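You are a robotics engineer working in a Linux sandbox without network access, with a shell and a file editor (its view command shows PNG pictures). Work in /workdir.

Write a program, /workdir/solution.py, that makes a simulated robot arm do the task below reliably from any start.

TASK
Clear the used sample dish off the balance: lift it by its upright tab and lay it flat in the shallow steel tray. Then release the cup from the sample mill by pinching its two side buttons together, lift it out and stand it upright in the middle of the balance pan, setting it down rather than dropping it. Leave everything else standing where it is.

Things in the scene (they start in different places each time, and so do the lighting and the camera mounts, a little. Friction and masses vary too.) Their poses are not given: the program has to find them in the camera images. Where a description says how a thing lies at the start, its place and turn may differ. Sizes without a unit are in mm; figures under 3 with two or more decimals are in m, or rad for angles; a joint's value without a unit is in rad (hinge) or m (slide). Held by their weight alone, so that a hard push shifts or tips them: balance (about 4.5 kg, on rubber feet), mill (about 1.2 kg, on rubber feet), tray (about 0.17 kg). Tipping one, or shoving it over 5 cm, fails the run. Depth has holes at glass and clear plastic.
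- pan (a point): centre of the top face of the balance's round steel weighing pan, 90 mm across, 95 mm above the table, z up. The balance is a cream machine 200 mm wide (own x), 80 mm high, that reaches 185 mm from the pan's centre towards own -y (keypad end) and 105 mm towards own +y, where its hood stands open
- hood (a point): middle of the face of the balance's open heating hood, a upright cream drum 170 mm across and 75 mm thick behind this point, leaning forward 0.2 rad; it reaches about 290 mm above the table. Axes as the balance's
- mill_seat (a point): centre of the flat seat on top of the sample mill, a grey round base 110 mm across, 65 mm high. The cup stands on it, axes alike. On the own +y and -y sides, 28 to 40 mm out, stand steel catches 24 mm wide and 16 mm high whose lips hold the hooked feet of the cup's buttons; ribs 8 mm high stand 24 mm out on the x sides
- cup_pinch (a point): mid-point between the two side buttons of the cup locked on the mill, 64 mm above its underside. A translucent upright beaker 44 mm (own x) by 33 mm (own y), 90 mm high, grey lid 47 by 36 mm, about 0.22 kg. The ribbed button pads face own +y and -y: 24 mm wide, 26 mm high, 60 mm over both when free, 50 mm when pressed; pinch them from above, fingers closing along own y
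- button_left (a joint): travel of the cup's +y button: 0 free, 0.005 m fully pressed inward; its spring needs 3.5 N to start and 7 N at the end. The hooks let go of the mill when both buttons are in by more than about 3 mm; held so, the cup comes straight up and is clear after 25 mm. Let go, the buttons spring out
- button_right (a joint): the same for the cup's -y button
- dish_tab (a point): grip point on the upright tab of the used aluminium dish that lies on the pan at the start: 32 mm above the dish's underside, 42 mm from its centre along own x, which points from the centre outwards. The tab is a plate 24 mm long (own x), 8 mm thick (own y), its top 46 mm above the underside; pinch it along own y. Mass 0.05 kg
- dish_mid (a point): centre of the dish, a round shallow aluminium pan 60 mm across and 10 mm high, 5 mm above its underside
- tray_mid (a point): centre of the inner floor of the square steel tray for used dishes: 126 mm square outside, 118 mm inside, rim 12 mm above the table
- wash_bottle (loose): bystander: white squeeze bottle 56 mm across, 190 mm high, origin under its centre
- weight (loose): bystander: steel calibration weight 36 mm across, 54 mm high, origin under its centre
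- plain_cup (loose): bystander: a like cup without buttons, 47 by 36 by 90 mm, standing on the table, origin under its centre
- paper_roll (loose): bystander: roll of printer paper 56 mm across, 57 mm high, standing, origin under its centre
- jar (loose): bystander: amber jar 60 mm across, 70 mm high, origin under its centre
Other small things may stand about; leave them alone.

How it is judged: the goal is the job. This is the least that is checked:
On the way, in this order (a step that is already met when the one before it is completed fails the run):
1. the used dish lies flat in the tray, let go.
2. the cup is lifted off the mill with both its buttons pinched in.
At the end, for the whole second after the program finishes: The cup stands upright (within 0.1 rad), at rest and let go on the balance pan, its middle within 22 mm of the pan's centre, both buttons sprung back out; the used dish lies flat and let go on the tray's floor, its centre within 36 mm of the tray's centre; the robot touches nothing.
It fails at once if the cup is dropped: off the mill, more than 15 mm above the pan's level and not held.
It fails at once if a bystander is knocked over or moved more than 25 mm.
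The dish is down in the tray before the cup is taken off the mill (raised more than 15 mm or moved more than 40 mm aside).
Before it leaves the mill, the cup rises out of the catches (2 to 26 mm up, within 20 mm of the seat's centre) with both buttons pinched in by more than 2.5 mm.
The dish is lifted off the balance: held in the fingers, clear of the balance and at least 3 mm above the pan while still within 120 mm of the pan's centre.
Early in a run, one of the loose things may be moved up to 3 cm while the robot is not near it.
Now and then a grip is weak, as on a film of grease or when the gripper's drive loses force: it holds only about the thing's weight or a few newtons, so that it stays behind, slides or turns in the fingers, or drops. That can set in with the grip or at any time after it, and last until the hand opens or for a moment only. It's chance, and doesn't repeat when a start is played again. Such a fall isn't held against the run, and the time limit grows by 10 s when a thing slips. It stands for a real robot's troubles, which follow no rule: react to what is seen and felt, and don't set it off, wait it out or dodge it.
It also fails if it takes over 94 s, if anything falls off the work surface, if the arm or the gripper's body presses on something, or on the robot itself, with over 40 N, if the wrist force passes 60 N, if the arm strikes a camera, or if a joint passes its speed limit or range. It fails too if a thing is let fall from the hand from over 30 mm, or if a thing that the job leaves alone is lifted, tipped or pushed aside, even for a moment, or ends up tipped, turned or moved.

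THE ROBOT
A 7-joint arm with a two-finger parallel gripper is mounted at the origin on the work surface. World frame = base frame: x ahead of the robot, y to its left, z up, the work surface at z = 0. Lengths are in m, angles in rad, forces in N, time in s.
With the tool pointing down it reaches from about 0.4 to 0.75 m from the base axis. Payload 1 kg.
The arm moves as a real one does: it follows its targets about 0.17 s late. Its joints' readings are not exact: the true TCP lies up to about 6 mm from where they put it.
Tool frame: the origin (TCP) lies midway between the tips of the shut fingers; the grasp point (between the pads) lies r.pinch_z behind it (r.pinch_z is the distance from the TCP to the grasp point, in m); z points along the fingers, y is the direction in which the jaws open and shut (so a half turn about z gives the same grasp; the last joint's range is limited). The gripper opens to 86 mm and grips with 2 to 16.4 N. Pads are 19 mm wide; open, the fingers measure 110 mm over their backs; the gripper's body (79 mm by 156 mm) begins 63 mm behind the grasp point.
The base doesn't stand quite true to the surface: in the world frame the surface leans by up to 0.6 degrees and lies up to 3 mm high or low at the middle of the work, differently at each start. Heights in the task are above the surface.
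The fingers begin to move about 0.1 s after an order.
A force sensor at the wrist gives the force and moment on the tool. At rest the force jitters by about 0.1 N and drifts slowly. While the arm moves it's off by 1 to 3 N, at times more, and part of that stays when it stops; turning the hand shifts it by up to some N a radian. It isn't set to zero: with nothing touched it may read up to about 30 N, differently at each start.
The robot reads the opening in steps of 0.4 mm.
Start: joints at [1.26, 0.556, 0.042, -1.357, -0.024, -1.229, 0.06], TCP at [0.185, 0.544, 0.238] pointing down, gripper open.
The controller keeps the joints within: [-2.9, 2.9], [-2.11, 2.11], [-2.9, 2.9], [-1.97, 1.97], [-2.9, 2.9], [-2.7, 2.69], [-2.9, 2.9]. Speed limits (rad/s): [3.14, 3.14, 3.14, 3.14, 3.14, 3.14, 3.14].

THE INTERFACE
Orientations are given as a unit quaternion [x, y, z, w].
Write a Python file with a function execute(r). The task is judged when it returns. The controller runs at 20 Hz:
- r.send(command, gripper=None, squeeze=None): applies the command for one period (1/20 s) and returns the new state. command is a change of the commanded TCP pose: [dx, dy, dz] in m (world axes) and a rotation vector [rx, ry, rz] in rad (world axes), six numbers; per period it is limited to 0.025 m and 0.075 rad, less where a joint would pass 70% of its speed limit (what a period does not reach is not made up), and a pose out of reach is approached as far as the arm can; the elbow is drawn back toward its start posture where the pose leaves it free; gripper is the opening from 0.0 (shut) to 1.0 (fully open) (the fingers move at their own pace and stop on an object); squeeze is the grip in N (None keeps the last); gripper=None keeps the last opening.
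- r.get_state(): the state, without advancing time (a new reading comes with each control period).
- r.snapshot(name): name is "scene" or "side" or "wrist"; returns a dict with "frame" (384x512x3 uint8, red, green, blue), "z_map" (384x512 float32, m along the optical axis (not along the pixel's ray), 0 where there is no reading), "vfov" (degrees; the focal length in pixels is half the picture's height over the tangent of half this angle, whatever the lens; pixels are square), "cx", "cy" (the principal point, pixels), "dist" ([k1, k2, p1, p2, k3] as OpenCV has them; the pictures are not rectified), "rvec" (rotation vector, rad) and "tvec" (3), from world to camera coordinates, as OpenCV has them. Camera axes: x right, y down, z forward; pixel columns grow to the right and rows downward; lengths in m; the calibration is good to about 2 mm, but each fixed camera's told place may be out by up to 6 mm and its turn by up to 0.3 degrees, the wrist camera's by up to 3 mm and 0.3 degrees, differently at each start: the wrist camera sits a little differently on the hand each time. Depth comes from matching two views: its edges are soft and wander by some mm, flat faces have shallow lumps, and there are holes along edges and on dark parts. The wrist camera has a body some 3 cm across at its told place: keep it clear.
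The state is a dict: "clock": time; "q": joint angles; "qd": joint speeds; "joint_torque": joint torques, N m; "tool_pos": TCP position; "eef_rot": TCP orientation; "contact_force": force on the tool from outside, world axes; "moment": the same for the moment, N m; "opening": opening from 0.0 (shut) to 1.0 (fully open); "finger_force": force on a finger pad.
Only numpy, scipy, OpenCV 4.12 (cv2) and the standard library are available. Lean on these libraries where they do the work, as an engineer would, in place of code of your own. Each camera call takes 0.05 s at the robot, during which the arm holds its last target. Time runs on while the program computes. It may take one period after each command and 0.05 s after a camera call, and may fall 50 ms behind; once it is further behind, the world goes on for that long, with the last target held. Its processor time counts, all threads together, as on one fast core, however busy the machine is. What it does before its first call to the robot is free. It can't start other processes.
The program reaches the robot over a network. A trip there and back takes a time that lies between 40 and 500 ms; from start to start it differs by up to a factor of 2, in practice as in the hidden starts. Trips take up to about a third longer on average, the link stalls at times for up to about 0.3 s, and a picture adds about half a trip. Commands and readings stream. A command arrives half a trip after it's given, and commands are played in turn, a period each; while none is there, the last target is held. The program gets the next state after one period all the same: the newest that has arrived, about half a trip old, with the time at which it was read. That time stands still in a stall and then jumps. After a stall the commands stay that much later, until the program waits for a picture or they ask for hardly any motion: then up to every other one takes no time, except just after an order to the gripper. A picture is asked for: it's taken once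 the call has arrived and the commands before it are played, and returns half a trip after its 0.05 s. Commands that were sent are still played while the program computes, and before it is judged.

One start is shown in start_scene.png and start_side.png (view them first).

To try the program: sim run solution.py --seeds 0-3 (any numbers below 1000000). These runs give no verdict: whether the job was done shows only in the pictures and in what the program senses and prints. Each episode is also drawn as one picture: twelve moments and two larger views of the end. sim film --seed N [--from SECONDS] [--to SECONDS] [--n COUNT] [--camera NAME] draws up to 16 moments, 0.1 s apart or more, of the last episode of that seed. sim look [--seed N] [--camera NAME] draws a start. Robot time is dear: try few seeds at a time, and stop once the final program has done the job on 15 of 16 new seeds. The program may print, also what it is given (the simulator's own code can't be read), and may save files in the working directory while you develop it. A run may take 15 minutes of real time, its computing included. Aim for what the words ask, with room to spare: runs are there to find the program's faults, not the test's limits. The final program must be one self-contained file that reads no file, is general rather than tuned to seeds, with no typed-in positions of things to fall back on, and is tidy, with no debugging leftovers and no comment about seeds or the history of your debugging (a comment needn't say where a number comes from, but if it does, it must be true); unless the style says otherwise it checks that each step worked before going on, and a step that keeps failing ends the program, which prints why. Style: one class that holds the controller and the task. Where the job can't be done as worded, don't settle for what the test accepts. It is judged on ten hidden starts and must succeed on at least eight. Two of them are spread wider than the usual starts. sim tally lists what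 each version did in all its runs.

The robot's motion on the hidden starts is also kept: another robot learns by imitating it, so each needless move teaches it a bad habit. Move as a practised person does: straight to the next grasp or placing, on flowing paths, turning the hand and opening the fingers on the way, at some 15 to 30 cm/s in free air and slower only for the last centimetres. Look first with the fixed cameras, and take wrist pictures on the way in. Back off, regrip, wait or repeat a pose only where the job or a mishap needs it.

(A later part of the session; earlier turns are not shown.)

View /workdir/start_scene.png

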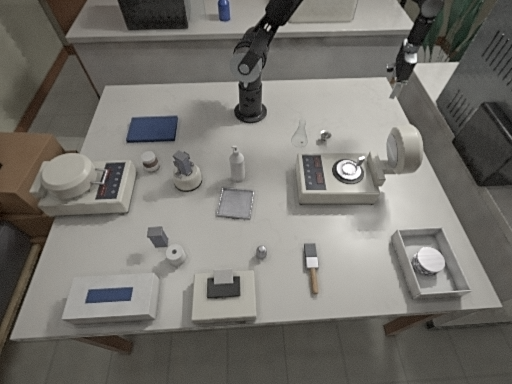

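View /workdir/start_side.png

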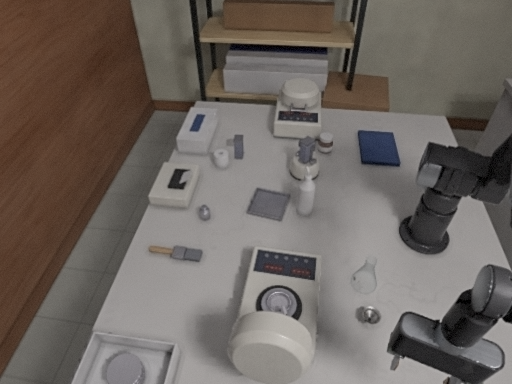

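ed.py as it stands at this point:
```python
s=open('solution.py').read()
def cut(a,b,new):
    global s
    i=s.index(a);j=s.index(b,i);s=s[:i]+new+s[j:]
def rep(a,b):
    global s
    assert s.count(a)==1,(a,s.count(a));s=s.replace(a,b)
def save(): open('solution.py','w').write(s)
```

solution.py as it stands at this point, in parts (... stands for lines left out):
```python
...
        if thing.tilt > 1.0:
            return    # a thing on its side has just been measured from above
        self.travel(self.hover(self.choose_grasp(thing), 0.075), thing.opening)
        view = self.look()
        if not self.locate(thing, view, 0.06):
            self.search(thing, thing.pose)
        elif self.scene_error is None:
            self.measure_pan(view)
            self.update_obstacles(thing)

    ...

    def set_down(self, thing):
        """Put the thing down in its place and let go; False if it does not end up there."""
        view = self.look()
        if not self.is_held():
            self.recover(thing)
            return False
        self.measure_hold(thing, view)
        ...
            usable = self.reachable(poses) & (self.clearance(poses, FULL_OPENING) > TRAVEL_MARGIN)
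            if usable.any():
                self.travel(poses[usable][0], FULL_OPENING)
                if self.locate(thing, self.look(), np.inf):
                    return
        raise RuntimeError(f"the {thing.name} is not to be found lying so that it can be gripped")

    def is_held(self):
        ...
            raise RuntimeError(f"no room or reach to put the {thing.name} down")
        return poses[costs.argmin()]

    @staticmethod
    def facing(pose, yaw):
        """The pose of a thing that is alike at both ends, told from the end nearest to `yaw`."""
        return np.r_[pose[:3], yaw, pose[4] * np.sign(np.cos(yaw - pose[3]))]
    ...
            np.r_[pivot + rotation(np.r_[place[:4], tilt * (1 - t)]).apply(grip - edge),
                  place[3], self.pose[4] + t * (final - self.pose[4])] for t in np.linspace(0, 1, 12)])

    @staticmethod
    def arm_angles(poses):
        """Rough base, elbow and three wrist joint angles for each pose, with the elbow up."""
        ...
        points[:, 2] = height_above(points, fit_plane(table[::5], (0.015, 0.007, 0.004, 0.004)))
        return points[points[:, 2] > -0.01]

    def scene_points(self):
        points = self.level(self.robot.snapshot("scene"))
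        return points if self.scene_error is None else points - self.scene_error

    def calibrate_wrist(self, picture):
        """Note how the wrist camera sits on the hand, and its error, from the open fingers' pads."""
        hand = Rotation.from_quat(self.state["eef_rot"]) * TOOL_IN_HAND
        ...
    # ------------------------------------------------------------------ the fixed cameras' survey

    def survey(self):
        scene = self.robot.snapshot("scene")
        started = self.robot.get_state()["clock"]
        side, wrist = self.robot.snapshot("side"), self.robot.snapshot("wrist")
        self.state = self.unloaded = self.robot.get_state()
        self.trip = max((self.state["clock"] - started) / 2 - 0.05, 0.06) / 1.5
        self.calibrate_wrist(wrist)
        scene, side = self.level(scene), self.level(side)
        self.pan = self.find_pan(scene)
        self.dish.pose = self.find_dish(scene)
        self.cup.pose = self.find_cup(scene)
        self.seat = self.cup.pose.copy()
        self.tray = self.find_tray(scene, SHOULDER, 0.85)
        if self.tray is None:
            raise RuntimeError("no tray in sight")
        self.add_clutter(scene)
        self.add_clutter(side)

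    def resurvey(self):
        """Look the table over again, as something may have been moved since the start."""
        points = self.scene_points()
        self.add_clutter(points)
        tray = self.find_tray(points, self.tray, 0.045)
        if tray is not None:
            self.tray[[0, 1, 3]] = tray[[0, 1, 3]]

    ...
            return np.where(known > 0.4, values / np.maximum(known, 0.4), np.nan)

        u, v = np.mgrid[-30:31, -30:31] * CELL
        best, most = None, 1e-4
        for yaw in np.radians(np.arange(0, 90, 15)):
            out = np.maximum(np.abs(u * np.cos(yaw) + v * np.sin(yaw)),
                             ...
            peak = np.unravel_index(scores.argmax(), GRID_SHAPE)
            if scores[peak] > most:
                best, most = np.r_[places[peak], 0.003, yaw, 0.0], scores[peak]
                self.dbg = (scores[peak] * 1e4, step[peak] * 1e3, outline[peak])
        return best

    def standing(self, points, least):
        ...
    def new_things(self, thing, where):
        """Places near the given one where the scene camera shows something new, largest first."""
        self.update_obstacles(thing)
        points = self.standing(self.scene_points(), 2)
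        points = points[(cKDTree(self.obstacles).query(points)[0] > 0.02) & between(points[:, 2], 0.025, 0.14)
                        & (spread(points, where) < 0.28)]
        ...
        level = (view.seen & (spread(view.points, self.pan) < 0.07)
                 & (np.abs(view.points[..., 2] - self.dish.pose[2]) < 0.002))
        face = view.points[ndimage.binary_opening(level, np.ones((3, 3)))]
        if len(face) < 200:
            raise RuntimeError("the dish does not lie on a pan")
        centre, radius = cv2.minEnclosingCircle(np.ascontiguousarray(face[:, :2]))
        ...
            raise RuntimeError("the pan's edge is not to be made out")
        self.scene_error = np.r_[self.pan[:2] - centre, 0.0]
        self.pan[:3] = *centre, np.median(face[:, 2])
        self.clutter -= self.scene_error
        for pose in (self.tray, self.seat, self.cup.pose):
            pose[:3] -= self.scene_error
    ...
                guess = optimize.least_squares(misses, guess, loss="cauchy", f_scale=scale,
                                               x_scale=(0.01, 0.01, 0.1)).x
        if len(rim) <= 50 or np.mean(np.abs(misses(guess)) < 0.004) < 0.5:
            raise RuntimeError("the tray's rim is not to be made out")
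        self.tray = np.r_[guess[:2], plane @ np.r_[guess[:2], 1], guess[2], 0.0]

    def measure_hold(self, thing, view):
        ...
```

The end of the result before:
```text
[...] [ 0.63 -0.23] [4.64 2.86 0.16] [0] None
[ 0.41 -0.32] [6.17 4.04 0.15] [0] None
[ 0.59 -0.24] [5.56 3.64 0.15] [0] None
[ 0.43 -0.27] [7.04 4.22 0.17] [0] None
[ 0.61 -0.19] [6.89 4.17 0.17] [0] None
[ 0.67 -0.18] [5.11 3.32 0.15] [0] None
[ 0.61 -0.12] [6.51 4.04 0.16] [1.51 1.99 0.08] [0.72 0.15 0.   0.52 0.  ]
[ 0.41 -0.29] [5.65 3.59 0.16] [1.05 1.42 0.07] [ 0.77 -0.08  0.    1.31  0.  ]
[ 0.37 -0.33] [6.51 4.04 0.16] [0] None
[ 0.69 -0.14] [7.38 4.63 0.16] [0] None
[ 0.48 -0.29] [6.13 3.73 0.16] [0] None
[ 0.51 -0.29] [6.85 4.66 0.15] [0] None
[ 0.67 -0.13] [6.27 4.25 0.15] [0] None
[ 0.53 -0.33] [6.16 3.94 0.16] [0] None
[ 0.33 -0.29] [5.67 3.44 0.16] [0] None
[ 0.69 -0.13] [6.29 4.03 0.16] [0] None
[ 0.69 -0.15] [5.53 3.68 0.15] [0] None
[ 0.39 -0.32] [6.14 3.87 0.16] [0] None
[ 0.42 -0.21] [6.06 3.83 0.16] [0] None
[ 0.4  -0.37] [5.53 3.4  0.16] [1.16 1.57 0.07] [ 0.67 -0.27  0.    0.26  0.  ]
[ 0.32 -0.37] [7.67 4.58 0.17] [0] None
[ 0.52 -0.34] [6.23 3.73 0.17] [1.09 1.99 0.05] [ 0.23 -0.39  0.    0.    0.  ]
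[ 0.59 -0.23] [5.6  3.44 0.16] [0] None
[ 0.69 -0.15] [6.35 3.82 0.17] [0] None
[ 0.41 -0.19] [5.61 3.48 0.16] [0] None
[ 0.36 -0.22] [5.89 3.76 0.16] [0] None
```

```bash
cd /workdir; python3 - <<'E'
from ed import *
rep("                self.dbg = (scores[peak] * 1e4, step[peak] * 1e3, outline[peak])\n","")
rep("best, most = None, 1e-4","best, most = None, 2e-4")
rep("""        scene, side = self.level(scene), self.level(side)
        self.pan = self.find_pan(scene)
        self.dish.pose = self.find_dish(scene)
        self.cup.pose = self.find_cup(scene)
""","""        points = self.level(scene)
        self.pan = self.find_pan(points)
        self.dish.pose = self.find_dish(points)
        self.cup.pose = self.find_cup(points)
""")
rep("self.find_tray(scene, SHOULDER, 0.85)","self.find_tray(scene, points, SHOULDER, 0.85)")
rep("        self.add_clutter(scene)\n        self.add_clutter(side)\n","        self.add_clutter(points)\n        self.add_clutter(self.level(side))\n")
cut("        points = self.scene_points()\n","    @staticmethod\n    def cells","""        scene = self.robot.snapshot("scene")
        points = self.level(scene)
        self.add_clutter(points - self.scene_error)
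        tray = self.find_tray(scene, points, shifted(self.tray, self.scene_error), 0.045)
        if tray is not None:
            self.tray = shifted(tray, -self.scene_error)

""")
cut("    def scene_points","    def calibrate_wrist","")
rep("self.standing(self.scene_points(), 2)",'self.standing(self.level(self.robot.snapshot("scene")) - self.scene_error, 2)')
rep("""            self.search(thing, thing.pose)
        elif self.scene_error is None:
""","""            view = self.search(thing, thing.pose)
        if self.scene_error is None:
""")
rep("""                if self.locate(thing, self.look(), np.inf):
                    return
""","""                view = self.look()
                if self.locate(thing, view, np.inf):
                    return view
""")
cut("        if len(face) < 200:","        self.clutter -= ","""        centre, radius = cv2.minEnclosingCircle(face[:, :2].copy()) if len(face) else (None, 0.0)
        if abs(radius - PAN_RADIUS) > 0.006:
            self.report("the pan's edge is unclear from close by: going by the survey")
            centre = self.pan[:2]
        self.scene_error = np.r_[self.pan[:2] - centre, 0.0]
        self.pan[:3] = *centre, self.dish.pose[2]
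""")
rep("""            raise RuntimeError("the tray's rim is not to be made out")
""","""            self.report("the tray's rim is unclear from close by: going by the survey")
            guess = self.tray[[0, 1, 3]]
""")
save()
E
cat -n solution.py | sed -n 1,480p
```

```bash
cd /workdir; sleep 1; cat -n solution.py | sed -n 480,720p; awk 'length>110{c++}END{print c, NR}' solution.py
```

```text
     1	"""Clear the used dish off the balance, then stand the mill's cup on the balance pan.
     2	
     3	The fixed cameras give a rough plan of the table; a wrist picture a few centimetres short of each
     4	grasp or placing gives the exact place.
     5	
     6	A pose is [x, y, z, yaw, lean]: a turn about the vertical, then a lean about the turned y axis.
     7	The hand's frame has its origin at the grasp point, x towards the wrist camera, y along the jaws
     8	and z up the wrist. A thing's frame has its origin in the middle of its underside and lies like
     9	the hand that holds it. Lengths are in m, angles in rad, forces in N.
    10	"""
    11	from functools import partial
    12	from types import SimpleNamespace
    13	
    14	import cv2
    15	import numpy as np
    16	from scipy import ndimage, optimize
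    17	from scipy.spatial import cKDTree
    18	from scipy.spatial.transform import Rotation
    19	
    20	UP = np.array([0.0, 0.0, 1.0])
    21	TOOL_IN_HAND = Rotation.from_euler("x", np.pi)
    22	
    23	# Robot
    24	PERIOD = 0.05
    25	START_TCP = np.array([0.185, 0.5445, 0.238])
    26	START_YAW = 1.244
    27	FULL_OPENING = 0.086
    28	SQUEEZE = 16.4
    29	SHOULDER = np.array([0.0, 0.0, 0.282])
    30	UPPER_ARM, FOREARM = 0.453, 0.352
    31	WRIST_LENGTH = 0.298          # grasp point to the wrist's centre
    32	SENSOR_HEIGHT = 0.23          # of the force sensor above the gripped cup
    33	ARM_RANGES = [(-2.0, 2.0), (0.33, 1.93), (-2.0, 2.0), (0.35, 2.4), (-2.55, 2.55)]   # kept to in plans
    34	HAND_BOXES = [                # (low corner, high corner): body, drive, camera, wrist
    35	    ((-0.028, -0.078, 0.063), (0.028, 0.078, 0.155)),
    36	    ((-0.053, -0.040, 0.063), (0.000, 0.040, 0.125)),
    37	    ((0.028, 0.000, 0.113), (0.092, 0.045, 0.160)),
    38	    ((-0.038, -0.038, 0.155), (0.038, 0.038, 0.340)),
    39	]
    40	
    41	# Motion
    42	SPEED = 0.27
    43	TOUCH_SPEED = 0.035
    44	CREEP_SPEED = 0.003
    45	ACCELERATION = 0.7
    46	TURN_RATE = 1.2
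    47	JOINT_RATE = 1.5
    48	TRAVEL_MARGIN = 0.035         # room wanted round the hand and its load in free air
    49	WORK_MARGIN = 0.022           # room wanted round the hand at a grasp or placing
    50	LEAST_MARGIN = 0.005
    51	FORCE_LIMIT = 30.0
    52	SNAG_FORCE = 6.0              # a pull well over the cup's weight and well under the mill's
    53	ATTEMPTS = 4
    54	
    55	# Scene
    56	CELL = 0.004
    57	GRID_ORIGIN = np.array([0.0, -0.8])
    58	GRID_SHAPE = (250, 400)
    59	BALANCE_TOP = 0.080
    60	PAN_HEIGHT = 0.095
    61	PAN_RADIUS = 0.045
    62	HOOD_FROM_PAN = (0.0, 0.122, 0.100)
    63	SEAT_HEIGHT = 0.065
    64	TRAY_HALF = 0.063
    65	BOTTLE_HEIGHT = 0.190
    66	LID_THICKNESS = 0.008
    67	CUP_BODY = 0.044              # across the sides that have no buttons
    68	RIM_RADIUS = 0.0285           # of the middle of the dish's rim
    69	
    70	
    71	def wrap(angle, period=2 * np.pi):
    72	    return (angle + period / 2) % period - period / 2
    73	
    74	
    75	def heading(yaw):
    76	    return np.array([np.cos(yaw), np.sin(yaw), 0.0])
    77	
    78	
    79	def rotation(pose):
    80	    """The orientation of one pose or of several."""
    81	    return Rotation.from_euler("ZY", np.asarray(pose)[..., 3:])
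    82	
    83	
    84	def shifted(pose, offset):
    85	    return pose + np.r_[offset, 0.0, 0.0]
    86	
    87	
    88	def spread(points, centre):
    89	    """Horizontal distances of points from a centre."""
    90	    return np.linalg.norm(points[..., :2] - centre[:2], axis=-1)
    91	
    92	
    93	def between(values, low, high):
    94	    return (values > low) & (values < high)
    95	
    96	
    97	def box_distance(points, low, high):
    98	    return np.linalg.norm(np.maximum(np.maximum(low - points, points - high), 0), axis=-1)
    99	
   100	
   101	def bounding_rectangle(points):
   102	    """Centre, length, width and lengthwise direction of points as seen from above."""
   103	    centre, (a, b), degrees = cv2.minAreaRect(points[:, :2].astype(np.float32))
   104	    return np.array(centre), max(a, b), min(a, b), np.radians(degrees + (90 if b > a else 0))
   105	
   106	
   107	def fit_plane(points, tolerances):
   108	    """(a, b, c) of z = a x + b y + c, dropping points beyond each tolerance in turn."""
   109	    design = np.c_[points[:, :2], np.ones(len(points))]
   110	    plane = np.array([0.0, 0.0, np.median(points[:, 2])])
   111	    for tolerance in tolerances:
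   112	        close = np.abs(design @ plane - points[:, 2]) < tolerance
   113	        plane = np.linalg.lstsq(design[close], points[close, 2], rcond=None)[0]
   114	    return plane
   115	
   116	
   117	def plane_normal(plane):
   118	    normal = np.r_[-plane[:2], 1.0]
   119	    return normal / np.linalg.norm(normal)
   120	
   121	
   122	def height_above(points, plane):
   123	    return points[..., 2] - points[..., :2] @ plane[:2] - plane[2]
   124	
   125	
   126	def polyline(corners, step=0.0005):
   127	    corners = np.array(corners)
   128	    return np.vstack([np.linspace(a, b, int(np.linalg.norm(b - a) / step) + 2)
   129	                      for a, b in zip(corners, corners[1:])])
   130	
   131	
   132	class BalanceLoader:
   133	    """The arm's controller, its sight and the task."""
   134	
   135	    def __init__(self, robot):
   136	        self.robot = robot
   137	        # grip: the grasp point in the thing's frame. width: the jaws' gap on it. opening: the gap
   138	        # to come and go with. top: length, width and height of its top face. section: its outline
   139	        # in x and z as the wrist camera sees it, within +-slice of its middle.
   140	        self.dish = SimpleNamespace(
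   141	            name="dish", grip=np.array([-0.042, 0.0, 0.032]), width=0.008, opening=0.040,
   142	            top=(0.024, 0.008, 0.046), box=((-0.054, -0.03, 0.0), (0.03, 0.03, 0.046)),
   143	            edge=0.028, hover=0.06, margin=0.05, slice=0.003, pose=None, tilt=0.0,
   144	            section=polyline([(-0.054, 0.046), (-0.030, 0.046), (-0.030, 0.010), (-0.025, 0.003),
   145	                              (0.024, 0.003), (0.027, 0.010), (0.030, 0.010)]))
   146	        self.cup = SimpleNamespace(
   147	            name="cup", grip=np.array([0.0, 0.0, 0.064]), width=0.050, opening=0.082,
   148	            top=(0.047, 0.036, 0.090), box=((-0.03, -0.033, 0.0), (0.03, 0.033, 0.090)),
   149	            edge=0.022, hover=0.035, margin=0.035, slice=0.012, pose=None, tilt=0.0,
   150	            section=polyline([(-0.0235, 0.090), (0.0235, 0.090), (0.0235, 0.083)]))
   151	        self.pan = self.tray = self.seat = None   # poses of the pan, the tray's floor, the mill's seat
   152	        self.scene_error = None           # of the scene camera's places, once the wrist has seen the pan
   153	        self.clutter = np.empty((0, 3))   # points on everything that stands on the table
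   154	        self.obstacles = self.clutter
   155	        self.hold = None                  # (thing, grasp point in its frame, hand's lean to it)
   156	        self.grip_width = 0.0
   157	        self.button_axis = None
   158	        self.recheck_dish = False
   159	        self.rays = {}
   160	        self.camera = None
   161	        self.trip = 0.0
   162	        self.opening = FULL_OPENING
   163	        self.state = self.unloaded = robot.get_state()
   164	        # Commands add up from the commanded start pose, from which the idle arm sags a little.
   165	        self.tcp, self.tool = START_TCP, Rotation.from_euler("z", START_YAW) * TOOL_IN_HAND
   166	        self.pose = np.r_[START_TCP + robot.pinch_z * UP, START_YAW, 0.0]
   167	
   168	    # ------------------------------------------------------------------ the task
   169	
   170	    def run(self):
   171	        try:
   172	            self.survey()
   173	            self.transfer(self.dish)
   174	            self.transfer(self.cup)
   175	            if self.recheck_dish:
   176	                self.transfer(self.dish)
   177	            self.withdraw()
   178	        except RuntimeError as error:
   179	            self.report(f"stopped: {error}")
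   180	        else:
   181	            self.report("done")
   182	
   183	    def report(self, text):
   184	        print(f"{self.state['clock']:5.1f} s  {text}")
   185	
   186	    def transfer(self, thing):
   187	        """Bring the thing to its place, picking it up afresh after a mishap."""
   188	        for _ in range(ATTEMPTS):
   189	            self.approach(thing)
   190	            if self.is_in_place(thing) or (self.pick(thing) and self.carry(thing)
   191	                                           and self.set_down(thing)):
   192	                self.report(f"the {thing.name} is in its place")
   193	                return
   194	        raise RuntimeError(f"the {thing.name} is not in its place after {ATTEMPTS} attempts")
   195	
   196	    def approach(self, thing):
   197	        """Come to just above the thing and measure where it is."""
   198	        self.update_obstacles(thing)
   199	        if thing.tilt > 1.0:
   200	            return    # a thing on its side has just been measured from above
   201	        self.travel(self.hover(self.choose_grasp(thing), 0.075), thing.opening)
   202	        view = self.look()
   203	        if not self.locate(thing, view, 0.06):
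   204	            view = self.search(thing, thing.pose)
   205	        if self.scene_error is None:
   206	            self.measure_pan(view)
   207	            self.update_obstacles(thing)
   208	
   209	    def pick(self, thing):
   210	        """Go down to the thing and grip it; False if the grip is not as it should be."""
   211	        grasp = self.choose_grasp(thing)
   212	        if spread(grasp, self.pose) > 0.065 or np.abs(grasp - self.pose)[3:].max() > 0.5:
   213	            self.travel(self.hover(grasp, 0.075), thing.opening)
   214	            self.settle()
   215	            self.unloaded = self.state
   216	        if self.is_locked(thing):
   217	            # The hand strays by some mm when its joints reverse, enough to snag a hook on its
   218	            # catch. Ending low and easing up to the buttons gets that over before the grip.
   219	            self.follow(self.descent(shifted(grasp, -0.006 * UP), 0.045), slow_end=0.0)
   220	            self.wait(0.1)
   221	            self.glide(0.006 * UP, 0.3)
   222	        else:
   223	            self.follow(self.descent(grasp, 0.04), slow_end=0.005)
   224	        self.wait(0.15)
   225	        self.set_jaws(0.0)
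   226	        if thing is self.dish and spread(thing.pose, self.pan) < PAN_RADIUS:
   227	            self.resurvey()
   228	        self.wait_for_jaws()
   229	        if self.is_locked(thing):
   230	            self.centre_jaws()
   231	        on_body = thing is self.cup and abs(self.button_axis @ heading(grasp[3] + np.pi / 2)) < 0.5
   232	        self.grip_width = CUP_BODY if on_body else thing.width
   233	        if abs(self.gap() - self.grip_width) > 0.003 or self.state["finger_force"] < 0.6 * SQUEEZE:
   234	            self.report(f"poor grip on the {thing.name}: {self.gap() * 1000:.1f} mm, "
   235	                        f"{self.state['finger_force']:.1f} N")
   236	            self.let_go(thing)
   237	            return False
   238	        self.hold = (thing, thing.grip, grasp[4] - self.facing(thing.pose, grasp[3])[4])
   239	        return True
   240	
   241	    def centre_jaws(self):
   242	        """Give way along the jaws until they press both of the locked cup's buttons alike."""
   243	        across = heading(self.pose[3] + np.pi / 2)
   244	        for _ in range(3):
   245	            push = self.load() @ across
   246	            if abs(push) < 4.0:
   247	                return
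   248	            self.glide(across * np.clip(push / 5000, -0.002, 0.002), 0.15)
   249	            self.settle()
   250	
   251	    def unlatch(self):
   252	        """Ease the pinched cup's hooks past the catches, so little that a snag cannot lift the mill."""
   253	        seated, level = self.pose.copy(), self.state["tool_pos"][2]
   254	        across = heading(self.pose[3] + np.pi / 2)
   255	        for _ in range(3):
   256	            deadline = self.state["clock"] + self.trip + 1.5
   257	            while self.load()[2] > -SNAG_FORCE and self.state["clock"] < deadline:
   258	                if self.state["tool_pos"][2] > level + 0.005:
   259	                    return True
   260	                rise = min(0.018 * PERIOD, level + 0.008 - self.tcp[2])
   261	                self.command(shifted(self.pose, max(rise, 0) * UP))
   262	            self.glide((level + 0.004 - self.tcp[2]) * UP, 0.1)
   263	            self.wait(0.2)
   264	            moment = (self.state["moment"] - self.unloaded["moment"]) @ heading(self.pose[3])
   265	            side = np.sign(SENSOR_HEIGHT * self.load() @ across - moment)
   266	            self.report("a hook has snagged")
   267	            self.glide(-0.002 * side * across, 0.2)
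   268	            self.settle()
   269	        self.follow([self.pose, seated], slow_end=0.01)
   270	        self.let_go(self.cup)
   271	        return False
   272	
   273	    def carry(self, thing):
   274	        """Lift the thing and bring it above its place; False if it is lost on the way."""
   275	        locked = self.is_locked(thing)
   276	        self.update_obstacles(thing)
   277	        goal = self.hover(self.choose_placing(thing), thing.hover)
   278	        path = self.route(goal, 0.032 if locked else 0.015)
   279	        if locked:
   280	            if not self.unlatch():
   281	                return False
   282	            path = np.vstack([self.pose, path[np.argmax(path[:, 2] > self.pose[2]):]])
   283	        if self.follow(path, slow_start=0.01, stop_if=lambda: not self.is_held()):
   284	            return True
   285	        self.recover(thing)
   286	        return False
   287	
   288	    def set_down(self, thing):
   289	        """Put the thing down in its place and let go; False if it does not end up there."""
   290	        view = self.look()
   291	        if not self.is_held():
   292	            self.recover(thing)
   293	            return False
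   294	        self.measure_hold(thing, view)
   295	        if thing is self.dish:
   296	            self.measure_tray(view)
   297	        place = self.place_for(thing, self.pose[3])
   298	        arc = self.levelling(thing, place)
   299	        self.follow(np.vstack([self.descent(arc[0], 0.02), arc]),
   300	                    slow_end=0.006 + 0.5 * np.linalg.norm(arc[-1, :3] - arc[0, :3]),
   301	                    stop_if=lambda: not self.is_held() or self.load()[2] > 15.0)
   302	        self.feel_for_support(thing)
   303	        self.let_go(thing)
   304	        thing.pose = place
   305	        if not self.locate(thing, self.look(), 0.1):
   306	            self.search(thing, place)
   307	        return self.is_in_place(thing)
   308	
   309	    def feel_for_support(self, thing):
   310	        """Creep down until the thing is borne by what lies under it."""
   311	        for _ in range(round(0.010 / CREEP_SPEED / PERIOD)):
   312	            arrived = self.state["tool_pos"][2] < self.tcp[2] + 0.004
   313	            if self.load()[2] > (1.3 if arrived else 4.0) or not self.is_held():
   314	                return
   315	            self.command(shifted(self.pose, -CREEP_SPEED * PERIOD * UP))
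   316	        self.report(f"no support felt under the {thing.name}")
   317	
   318	    def let_go(self, thing):
   319	        self.hold = None
   320	        self.set_jaws(thing.opening)
   321	        self.wait_for_jaws()
   322	
   323	    def withdraw(self):
   324	        self.follow(self.descent(self.pose, 0.04, self.hover(self.pose, 0.08))[::-1], slow_start=0.005)
   325	        self.settle()
   326	
   327	    def recover(self, thing):
   328	        """After a slip: lower whatever the fingers have caught on, open them and find the thing."""
   329	        self.report(f"the {thing.name} slipped out of the grip")
   330	        where = self.measured_pose()
   331	        if self.gap() > 0.02:
   332	            self.settle()
   333	            for _ in range(60):
   334	                if self.load()[2] > -SNAG_FORCE:
   335	                    break
   336	                self.command(shifted(self.pose, -TOUCH_SPEED * PERIOD * UP))
   337	        self.let_go(thing)
   338	        if not self.locate(thing, self.look(), np.inf):
   339	            self.search(thing, thing.pose if spread(where, thing.pose) < 0.08 else where)
   340	        self.recheck_dish |= bool(thing is self.cup and spread(thing.pose, self.tray) < 0.15)
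   341	
   342	    def search(self, thing, where):
   343	        """Look down where the scene camera shows something new, then at and round the given place."""
   344	        around = [where[:2] + offset for offset in ((0, 0), (0.12, 0), (0, -0.15), (0, 0.15), (-0.12, 0))]
   345	        for spot in self.new_things(thing, where)[:2] + around:
   346	            poses = np.array([np.r_[np.r_[spot, height] - back * heading(yaw), yaw, 0.0]
   347	                              for height in (0.16, 0.2, 0.25, 0.32) for back in (0.03, -0.03, 0.09)
   348	                              for yaw in (self.pose[3], np.arctan2(spot[1], spot[0]))])
   349	            usable = self.reachable(poses) & (self.clearance(poses, FULL_OPENING) > TRAVEL_MARGIN)
   350	            if usable.any():
   351	                self.travel(poses[usable][0], FULL_OPENING)
   352	                view = self.look()
   353	                if self.locate(thing, view, np.inf):
   354	                    return view
   355	        raise RuntimeError(f"the {thing.name} is not to be found lying so that it can be gripped")
   356	
   357	    def is_held(self):
   358	        return self.gap() > self.grip_width - 0.0045
   359	
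   360	    def is_locked(self, thing):
   361	        return thing is self.cup and spread(thing.pose, self.seat) < 0.04 and thing.tilt < 1.0
   362	
   363	    def is_in_place(self, thing):
   364	        place, limit = (self.tray, 0.028) if thing is self.dish else (self.pan, 0.016)
   365	        return (spread(thing.pose, place) < limit and abs(thing.pose[2] - place[2]) < 0.005
   366	                and thing.tilt < 0.07)
   367	
   368	    # ------------------------------------------------------------------ choosing poses
   369	
   370	    def hand_pose(self, thing_pose, hold=None):
   371	        """Where the hand is when the thing it holds is at the given pose."""
   372	        _, grip, lean = hold or self.hold
   373	        return np.r_[thing_pose[:3] + rotation(thing_pose).apply(grip),
   374	                     thing_pose[3], thing_pose[4] + lean]
   375	
   376	    def hover(self, pose, height):
   377	        """A pose above the given one; over the pan it also keeps back from the leaning hood."""
   378	        back = 0.35 * height * (spread(pose, self.pan) < 0.12)
   379	        return shifted(pose, height * UP - back * heading(self.pan[3] + np.pi / 2))
   380	
   381	    def place_for(self, thing, yaw):
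   382	        if thing is self.dish:
   383	            return np.r_[self.tray[:3] + 0.010 * heading(yaw), yaw, 0.0]
   384	        return np.r_[self.pan[:3], yaw, 0.0]
   385	
   386	    def pose_costs(self, poses, opening):
   387	        """Penalties for hand poses that are cramped or out of reach, there or just above."""
   388	        above = np.array([self.hover(pose, 0.07) for pose in poses])
   389	        usable = self.reachable(poses) & self.reachable(above)
   390	        room = np.zeros(len(poses))
   391	        if usable.any():
   392	            room[usable] = np.minimum(self.clearance(poses[usable], opening),
   393	                                      self.clearance(above[usable], opening))
   394	        return np.where(room > LEAST_MARGIN, 200 * np.maximum(WORK_MARGIN - room, 0)
   395	                        + 20 * np.maximum(TRAVEL_MARGIN - room, 0), np.inf)
   396	
   397	    def placings(self, thing, hold, yaw):
   398	        """Hand poses that put the thing in its place, and the cost of each, coming from a yaw."""
   399	        poses = np.array([self.hand_pose(self.place_for(thing, yaw + turn), hold)
   400	                          for turn in np.linspace(-np.pi, np.pi, 25)])
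   401	        costs = self.pose_costs(poses, thing.opening) + np.abs(poses[:, 3] - yaw)
   402	        if thing is self.dish:
   403	            costs += 0.6 * np.abs(wrap(poses[:, 3] - self.cup.pose[3], np.pi))
   404	        return poses, costs
   405	
   406	    def choose_placing(self, thing):
   407	        poses, costs = self.placings(thing, self.hold, self.pose[3])
   408	        if np.isinf(costs.min()):
   409	            raise RuntimeError(f"no room or reach to put the {thing.name} down")
   410	        return poses[costs.argmin()]
   411	
   412	    @staticmethod
   413	    def facing(pose, yaw):
   414	        """The pose of a thing that is alike at both ends, told from the end nearest to `yaw`."""
   415	        return np.r_[pose[:3], yaw, pose[4] * np.sign(np.cos(yaw - pose[3]))]
   416	
   417	    def choose_grasp(self, thing):
   418	        """The grasp with the least turn and lean that leaves room here and at the thing's place."""
   419	        holds, poses = [], []
   420	        # The cup can be gripped from either end and, once it stands free, across its body too.
   421	        turns = 1 if thing is self.dish else 2 if self.is_locked(thing) or thing.tilt > 0.05 else 4
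   422	        for turn in np.arange(turns) * 2 * np.pi / turns:
   423	            nearest = wrap(thing.pose[3] + turn - self.pose[3])
   424	            for yaw in self.pose[3] + np.array([nearest, nearest - np.copysign(2 * np.pi, nearest)]):
   425	                seen = self.facing(thing.pose, yaw)
   426	                for lean in np.arange(-9, 10) * 0.1:
   427	                    if abs(lean - seen[4]) < (0.55 if thing.tilt < 1.0 else 1.65):
   428	                        holds.append((thing, thing.grip, lean - seen[4]))
   429	                        poses.append(self.hand_pose(seen, holds[-1]))
   430	        poses = np.array(poses)
   431	        leans = np.maximum(np.abs(poses[:, 4]), np.abs([hold[2] for hold in holds]))
   432	        costs = self.pose_costs(poses, thing.opening) + np.abs(poses - self.pose)[:, 3:].sum(1) + 2 * leans
   433	        best, least = None, np.inf
   434	        for index in np.argsort(costs):
   435	            if costs[index] >= least:
   436	                break
   437	            total = costs[index] + 0.5 * self.placings(thing, holds[index], poses[index, 3])[1].min()
   438	            if total < least:
   439	                best, least = poses[index], total
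   440	        if best is None:
   441	            raise RuntimeError(f"no room or reach to grasp and place the {thing.name}")
   442	        return best
   443	
   444	    def levelling(self, thing, place):
   445	        """Hand poses that lay the thing flat about its low edge, should it hang turned in the grip."""
   446	        _, grip, lean = self.hold
   447	        tilt = self.pose[4] - lean
   448	        edge = np.array([np.copysign(thing.edge, tilt), 0.0, 0.0])
   449	        pivot = place[:3] + rotation(place).apply(edge) + min(0.02 * abs(tilt), 0.003) * UP
   450	        # The hand leans along as far as there is room; for the rest the thing swivels in the pads.
   451	        leans = np.linspace(lean, self.pose[4], 6)
   452	        ends = np.array([self.hand_pose(place, (thing, grip, value)) for value in leans])
   453	        usable = np.isfinite(self.pose_costs(ends, thing.opening)) & (np.abs(leans) < abs(self.pose[4]) + 0.5)
   454	        final = leans[usable][0] if usable.any() else self.pose[4]
   455	        return np.array([
   456	            np.r_[pivot + rotation(np.r_[place[:4], tilt * (1 - t)]).apply(grip - edge),
   457	                  place[3], self.pose[4] + t * (final - self.pose[4])] for t in np.linspace(0, 1, 12)])
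   458	
   459	    @staticmethod
   460	    def arm_angles(poses):
   461	        """Rough base, elbow and three wrist joint angles for each pose, with the elbow up."""
   462	        hands = rotation(poses)
   463	        wrist = poses[:, :3] + hands.apply(WRIST_LENGTH * UP) - SHOULDER
   464	        span = np.linalg.norm(wrist, axis=1)
   465	        base = np.arctan2(wrist[:, 1], wrist[:, 0])
   466	        elbow = np.arccos(np.clip((span ** 2 - UPPER_ARM ** 2 - FOREARM ** 2)
   467	                                  / (2 * UPPER_ARM * FOREARM), -1, 1))
   468	        droop = np.arctan2(UPPER_ARM * np.sin(elbow), FOREARM + UPPER_ARM * np.cos(elbow))
   469	        forearm = Rotation.from_euler("ZY", np.c_[base, np.arccos(wrist[:, 2] / span) + droop])
   470	        roll, pitch, spin = (forearm.inv() * hands * Rotation.from_euler("y", np.pi)).as_euler("ZYZ").T
   471	        upright_spin = base - poses[:, 3]
   472	        return np.c_[base, elbow, roll, pitch, upright_spin + wrap(spin - upright_spin)]
   473	
   474	    def reachable(self, poses):
   475	        return between(self.arm_angles(poses), *np.transpose(ARM_RANGES)).all(1)
   476	
   477	    @staticmethod
   478	    def hand_boxes(opening):
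   479	        half = opening / 2
   480	        return HAND_BOXES + [((-0.011, half, -0.012), (0.011, half + 0.014, 0.063)),
```

```text
   480	        return HAND_BOXES + [((-0.011, half, -0.012), (0.011, half + 0.014, 0.063)),
   481	                             ((-0.011, -half - 0.014, -0.012), (0.011, -half, 0.063))]
   482	
   483	    def clearance(self, poses, opening, hold=None):
   484	        """For each pose, the distance from the hand and what it holds to the nearest obstacle."""
   485	        points = self.obstacles
   486	        points = points[((points > poses[:, :3].min(0) - (0.2, 0.2, 0.12))
   487	                         & (points < poses[:, :3].max(0) + (0.2, 0.2, 1.0))).all(1)]
   488	        offsets = points[None] - poses[:, None, :3]
   489	        index, other = np.nonzero((offsets[..., 0] ** 2 + offsets[..., 1] ** 2 < 0.17 ** 2)
   490	                                  & (offsets[..., 2] > (-0.12 if hold else -0.05)))
   491	        local = np.einsum("ni,nij->nj", offsets[index, other], rotation(poses).as_matrix()[index])
   492	        distances = [box_distance(local, *box) for box in self.hand_boxes(opening)]
   493	        if hold:
   494	            thing, grip, lean = hold
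   495	            distances.append(box_distance(Rotation.from_euler("y", lean).apply(local) + grip, *thing.box))
   496	        room = np.full(len(poses), 0.06)
   497	        np.minimum.at(room, index, np.min(distances, axis=0))
   498	        return room
   499	
   500	    # ------------------------------------------------------------------ paths
   501	
   502	    @staticmethod
   503	    def curve(start, first, second, end, count=40):
   504	        """A cubic Bezier curve between two poses, the hand turning evenly along it."""
   505	        t = np.linspace(0, 1, count)[:, None]
   506	        places = ((1 - t) ** 3 * start[:3] + 3 * t * (1 - t) ** 2 * first
   507	                  + 3 * t ** 2 * (1 - t) * second + t ** 3 * end[:3])
   508	        return np.hstack([places, start[3:] + (end[3:] - start[3:]) * t * t * (3 - 2 * t)])
   509	
   510	    def descent(self, goal, straight, start=None):
   511	        """A path that swings in above the goal and ends going straight down."""
   512	        start = self.pose if start is None else start
   513	        above = shifted(goal, np.clip(start[2] - goal[2] - 0.01, 0, straight) * UP)
   514	        third = (start[2] - above[2]) / 3 * UP
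   515	        return np.vstack([self.curve(start, start[:3] - third, above[:3] + third, above, 20),
   516	                          np.linspace(above, goal, 20)[1:]])
   517	
   518	    def route(self, goal, rise, opening=None):
   519	        """The shortest arch to the goal that keeps clear, going straight up by `rise` at first."""
   520	        start = shifted(self.pose, rise * UP)
   521	        span = (goal - start)[:3] * (1, 1, 0)
   522	        side = np.cross(UP, span) / (np.linalg.norm(span) + 1e-9)
   523	        opening = opening or self.gap()
   524	        margin = self.hold[0].margin if self.hold else TRAVEL_MARGIN
   525	        ends = self.clearance(np.array([start, goal]), opening, self.hold) - 0.003
   526	        arches = []
   527	        for lift in (0.015, 0.04, 0.07, 0.1, 0.14, 0.18, 0.23):
   528	            top = max(start[2], goal[2]) + lift
   529	            for swing in (0.0, 0.04, -0.04, 0.08, -0.08, 0.13, -0.13, 0.19, -0.19):
   530	                for inset in (0.25, 0.0):
   531	                    first = np.r_[start[:2], top] + inset * span * (rise == 0) + swing * side
   532	                    second = np.r_[goal[:2], top] - inset * span + swing * side
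   533	                    arch = self.curve(start, first, second, goal)
   534	                    steps = np.linalg.norm(np.diff(arch[:, :3], axis=0), axis=1)
   535	                    arches.append((np.r_[0, steps.cumsum()], arch))
   536	        best, least = None, np.inf
   537	        for run, arch in sorted(arches, key=lambda item: item[0][-1]):
   538	            if run[-1] >= least:
   539	                break
   540	            if not self.reachable(arch[2:-2]).all():
   541	                continue
   542	            wanted = np.minimum(ends[0] + 0.15 * run, ends[1] + 0.15 * (run[-1] - run)).clip(max=margin)[1::2]
   543	            room = self.clearance(arch[1::2], opening, self.hold)
   544	            cost = run[-1] + 15 * max((wanted - room).max(), 0)
   545	            if cost < least and (room > np.minimum(wanted, 2 * LEAST_MARGIN)).all():
   546	                best, least = arch, cost
   547	        if best is not None:
   548	            return np.vstack([np.linspace(self.pose, start, 12)[:-1], best])
   549	        if rise > 0.12:
   550	            raise RuntimeError("no clear path")
   551	        return self.route(goal, rise + 0.06, opening)
   552	
   553	    def travel(self, goal, opening):
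   554	        """Move the empty hand to the goal, first drawing it off whatever is between its fingers."""
   555	        rise = 0.0
   556	        for thing in (self.dish, self.cup):
   557	            grip = thing.pose[:3] + rotation(thing.pose).apply(thing.grip)
   558	            if spread(grip, self.pose) < 0.05:
   559	                rise = max(rise, grip[2] + thing.top[2] - thing.grip[2] + 0.018 - self.pose[2])
   560	        path = self.route(goal, rise, max(opening, self.opening))
   561	        self.follow(path, jaws=(rise, opening), slow_start=0.0 if rise else None)
   562	
   563	    # ------------------------------------------------------------------ control
   564	
   565	    def measured_pose(self):
   566	        tool = Rotation.from_quat(self.state["eef_rot"])
   567	        yaw, lean, _ = (tool * TOOL_IN_HAND).as_euler("ZYX")
   568	        return np.r_[self.state["tool_pos"] - tool.apply(UP) * self.robot.pinch_z, yaw, lean]
   569	
   570	    def gap(self):
   571	        return self.state["opening"] * FULL_OPENING
   572	
   573	    def load(self):
   574	        """The force on the hand over what it read at the last wrist picture, taken in free air."""
   575	        return self.state["contact_force"] - self.unloaded["contact_force"]
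   576	
   577	    def command(self, pose, **gripper):
   578	        tool = rotation(pose) * TOOL_IN_HAND
   579	        tcp = pose[:3] + tool.apply(UP) * self.robot.pinch_z
   580	        change = np.r_[tcp - self.tcp, (tool * self.tool.inv()).as_rotvec()]
   581	        self.state = self.robot.send(change, **gripper)
   582	        self.pose, self.tcp, self.tool = pose.copy(), tcp, tool
   583	
   584	    def set_jaws(self, opening, pose=None):
   585	        self.opening = opening
   586	        self.command(self.pose if pose is None else pose,
   587	                     gripper=opening / FULL_OPENING, squeeze=SQUEEZE)
   588	
   589	    def follow(self, path, slow_start=None, slow_end=None, jaws=None, stop_if=None):
   590	        """Run along a path, at touching speed for `slow_start` and `slow_end` metres at its ends.
   591	
   592	        jaws = (distance, opening) sets the jaws on the way. Returns False if `stop_if` cut it short.
   593	        """
   594	        path = np.array(path)
   595	        steps = np.diff(path, axis=0)
   596	        # A step that turns the hand or a joint much counts as longer, so that it takes longer.
   597	        lengths = np.max([np.linalg.norm(steps[:, :3], axis=1),
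   598	                          np.linalg.norm(steps[:, 3:], axis=1) * SPEED / TURN_RATE,
   599	                          np.abs(np.diff(self.arm_angles(path), axis=0)).max(1) * SPEED / JOINT_RATE], axis=0)
   600	        marks = np.r_[0, np.cumsum(lengths + 1e-9)]
   601	        run = np.linspace(0, marks[-1], 400)
   602	        middle = (run[1:] + run[:-1]) / 2
   603	        speed = np.full_like(middle, SPEED)
   604	        for slow, distance in ((slow_start, middle), (slow_end, marks[-1] - middle)):
   605	            speed = np.minimum(speed, np.sqrt(2 * ACCELERATION * distance))
   606	            if slow is not None:
   607	                speed = np.minimum(speed, TOUCH_SPEED + 4.0 * np.maximum(distance - slow, 0))
   608	        times = np.r_[0, np.cumsum(np.diff(run) / speed)]
   609	        progress = np.interp(np.arange(0, times[-1] + 2 * PERIOD, PERIOD), times, run)
   610	        poses = np.column_stack([np.interp(progress, marks, column) for column in path.T])
   611	        poses = ndimage.uniform_filter1d(poses, 3, axis=0, mode="nearest")
   612	        for index, (pose, distance) in enumerate(zip(poses, progress)):
   613	            if jaws and distance >= jaws[0]:
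   614	                self.set_jaws(jaws[1], pose)
   615	                jaws = None
   616	            else:
   617	                self.command(pose)
   618	            if stop_if and stop_if():
   619	                return False
   620	            if np.linalg.norm(self.load()) > FORCE_LIMIT:
   621	                for earlier in poses[index::-1][:round((self.trip + 0.4) / PERIOD)]:
   622	                    self.command(earlier)
   623	                raise RuntimeError("the hand has run into something")
   624	        return True
   625	
   626	    def glide(self, offset, seconds):
   627	        """A small move at an even pace."""
   628	        count = round(seconds / PERIOD)
   629	        for _ in range(count):
   630	            self.command(shifted(self.pose, offset / count))
   631	
   632	    def wait(self, seconds):
   633	        for _ in range(round(seconds / PERIOD)):
   634	            self.command(self.pose)
   635	
   636	    def wait_until_steady(self, reading, tolerance, delay):
   637	        """Hold still until the last command has been felt and the reading has stopped changing."""
   638	        since = self.state["clock"] + self.trip + delay
   639	        history = []
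   640	        while self.state["clock"] < since + 1.5:
   641	            self.command(self.pose)
   642	            now = self.state["clock"]
   643	            history.append((now, reading()))
   644	            earlier = [value for then, value in history if then < now - 0.08]
   645	            if now >= since and earlier and np.linalg.norm(reading() - earlier[-1]) < tolerance:
   646	                return
   647	
   648	    def settle(self):
   649	        self.wait_until_steady(lambda: np.array(self.state["tool_pos"]), 0.0005, 0.2)
   650	
   651	    def wait_for_jaws(self):
   652	        closing = self.opening < self.gap()
   653	        deadline = self.state["clock"] + self.trip + 1.0
   654	        while self.state["clock"] < deadline and abs(self.gap() - self.opening) > 0.004 and not (
   655	                closing and self.state["finger_force"] > 1.0):
   656	            self.command(self.pose)
   657	        if closing:
   658	            self.wait_until_steady(self.gap, 0.0005, -self.trip)
   659	
   660	    # ------------------------------------------------------------------ pictures
   661	
   662	    def cloud(self, picture):
   663	        """A picture's pixels as world points, and which of them have a depth."""
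   664	        depth = picture["z_map"]
   665	        rows, columns = depth.shape
   666	        key = (picture["vfov"], picture["cx"], picture["cy"])
   667	        if key not in self.rays:
   668	            focal = rows / 2 / np.tan(np.radians(picture["vfov"]) / 2)
   669	            matrix = np.array([[focal, 0, picture["cx"]], [0, focal, picture["cy"]], [0, 0, 1]])
   670	            pixels = np.mgrid[:columns, :rows].T.reshape(-1, 1, 2).astype(np.float32)
   671	            rays = cv2.undistortPoints(pixels, matrix, np.asarray(picture["dist"]))
   672	            self.rays[key] = np.dstack([rays.reshape(rows, columns, 2), np.ones_like(depth)])
   673	        to_world = Rotation.from_rotvec(picture["rvec"]).as_matrix().astype(np.float32)
   674	        points = (self.rays[key] * depth[..., None]).reshape(-1, 3) - np.float32(picture["tvec"])
   675	        return (points @ to_world).reshape(rows, columns, 3), depth > 0
   676	
   677	    def level(self, picture):
   678	        """A fixed camera's points over the table, z being the height above it."""
   679	        points, seen = self.cloud(picture)
   680	        points = points[seen & self.on_grid(points)]
   681	        table = points[(np.abs(points[:, 2]) < 0.03) & between(spread(points, SHOULDER), 0.25, 0.8)]
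   682	        points[:, 2] = height_above(points, fit_plane(table[::5], (0.015, 0.007, 0.004, 0.004)))
   683	        return points[points[:, 2] > -0.01]
   684	
   685	    def calibrate_wrist(self, picture):
   686	        """Note how the wrist camera sits on the hand, and its error, from the open fingers' pads."""
   687	        hand = Rotation.from_quat(self.state["eef_rot"]) * TOOL_IN_HAND
   688	        origin = self.measured_pose()[:3]
   689	        turn = Rotation.from_rotvec(picture["rvec"])
   690	        points, seen = self.cloud(picture)
   691	        local = (points[seen] - origin) @ hand.as_matrix()
   692	        pads = local[(np.abs(local) < (0.014, 0.055, 0.009)).all(1)]
   693	        faces = [pads[(np.abs(pads[:, 0]) < 0.005) & (pads[:, 1] * side > 0), 1] for side in (-1, 1)]
   694	        if min(map(len, faces)) < 20:
   695	            raise RuntimeError("the wrist camera does not see the fingers")
   696	        error = np.array([np.percentile(pads[:, 0], 90) - 0.009,
   697	                          np.mean([np.median(face) for face in faces]), 0.0])
   698	        self.camera = SimpleNamespace(turn=turn * hand, grasp=turn.apply(origin) + picture["tvec"],
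   699	                                      error=error)
   700	
   701	    def look(self):
   702	        """A wrist picture: world points, the same in the hand's frame, and which are of the scene."""
   703	        picture = self.robot.snapshot("wrist")
   704	        self.state = self.unloaded = self.robot.get_state()
   705	        to_world = Rotation.from_rotvec(picture["rvec"]).inv()
   706	        hand = (to_world * self.camera.turn).as_matrix().astype(np.float32)
   707	        origin = np.float32(to_world.apply(self.camera.grasp - picture["tvec"]))
   708	        points, seen = self.cloud(picture)
   709	        points -= hand @ np.float32(self.camera.error)
   710	        local = (points - origin) @ hand
   711	        close = seen & (local[..., 2] > -0.02)
   712	        seen[close] = np.min([box_distance(local[close], *box)
   713	                              for box in self.hand_boxes(self.gap())], axis=0) > 0.001
   714	        return SimpleNamespace(points=points, local=local, seen=seen,
   715	                               eye=to_world.apply(-np.asarray(picture["tvec"])))
   716	
   717	    # ------------------------------------------------------------------ the fixed cameras' survey
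   718	
   719	    def survey(self):
   720	        scene = self.robot.snapshot("scene")
3 1094
```

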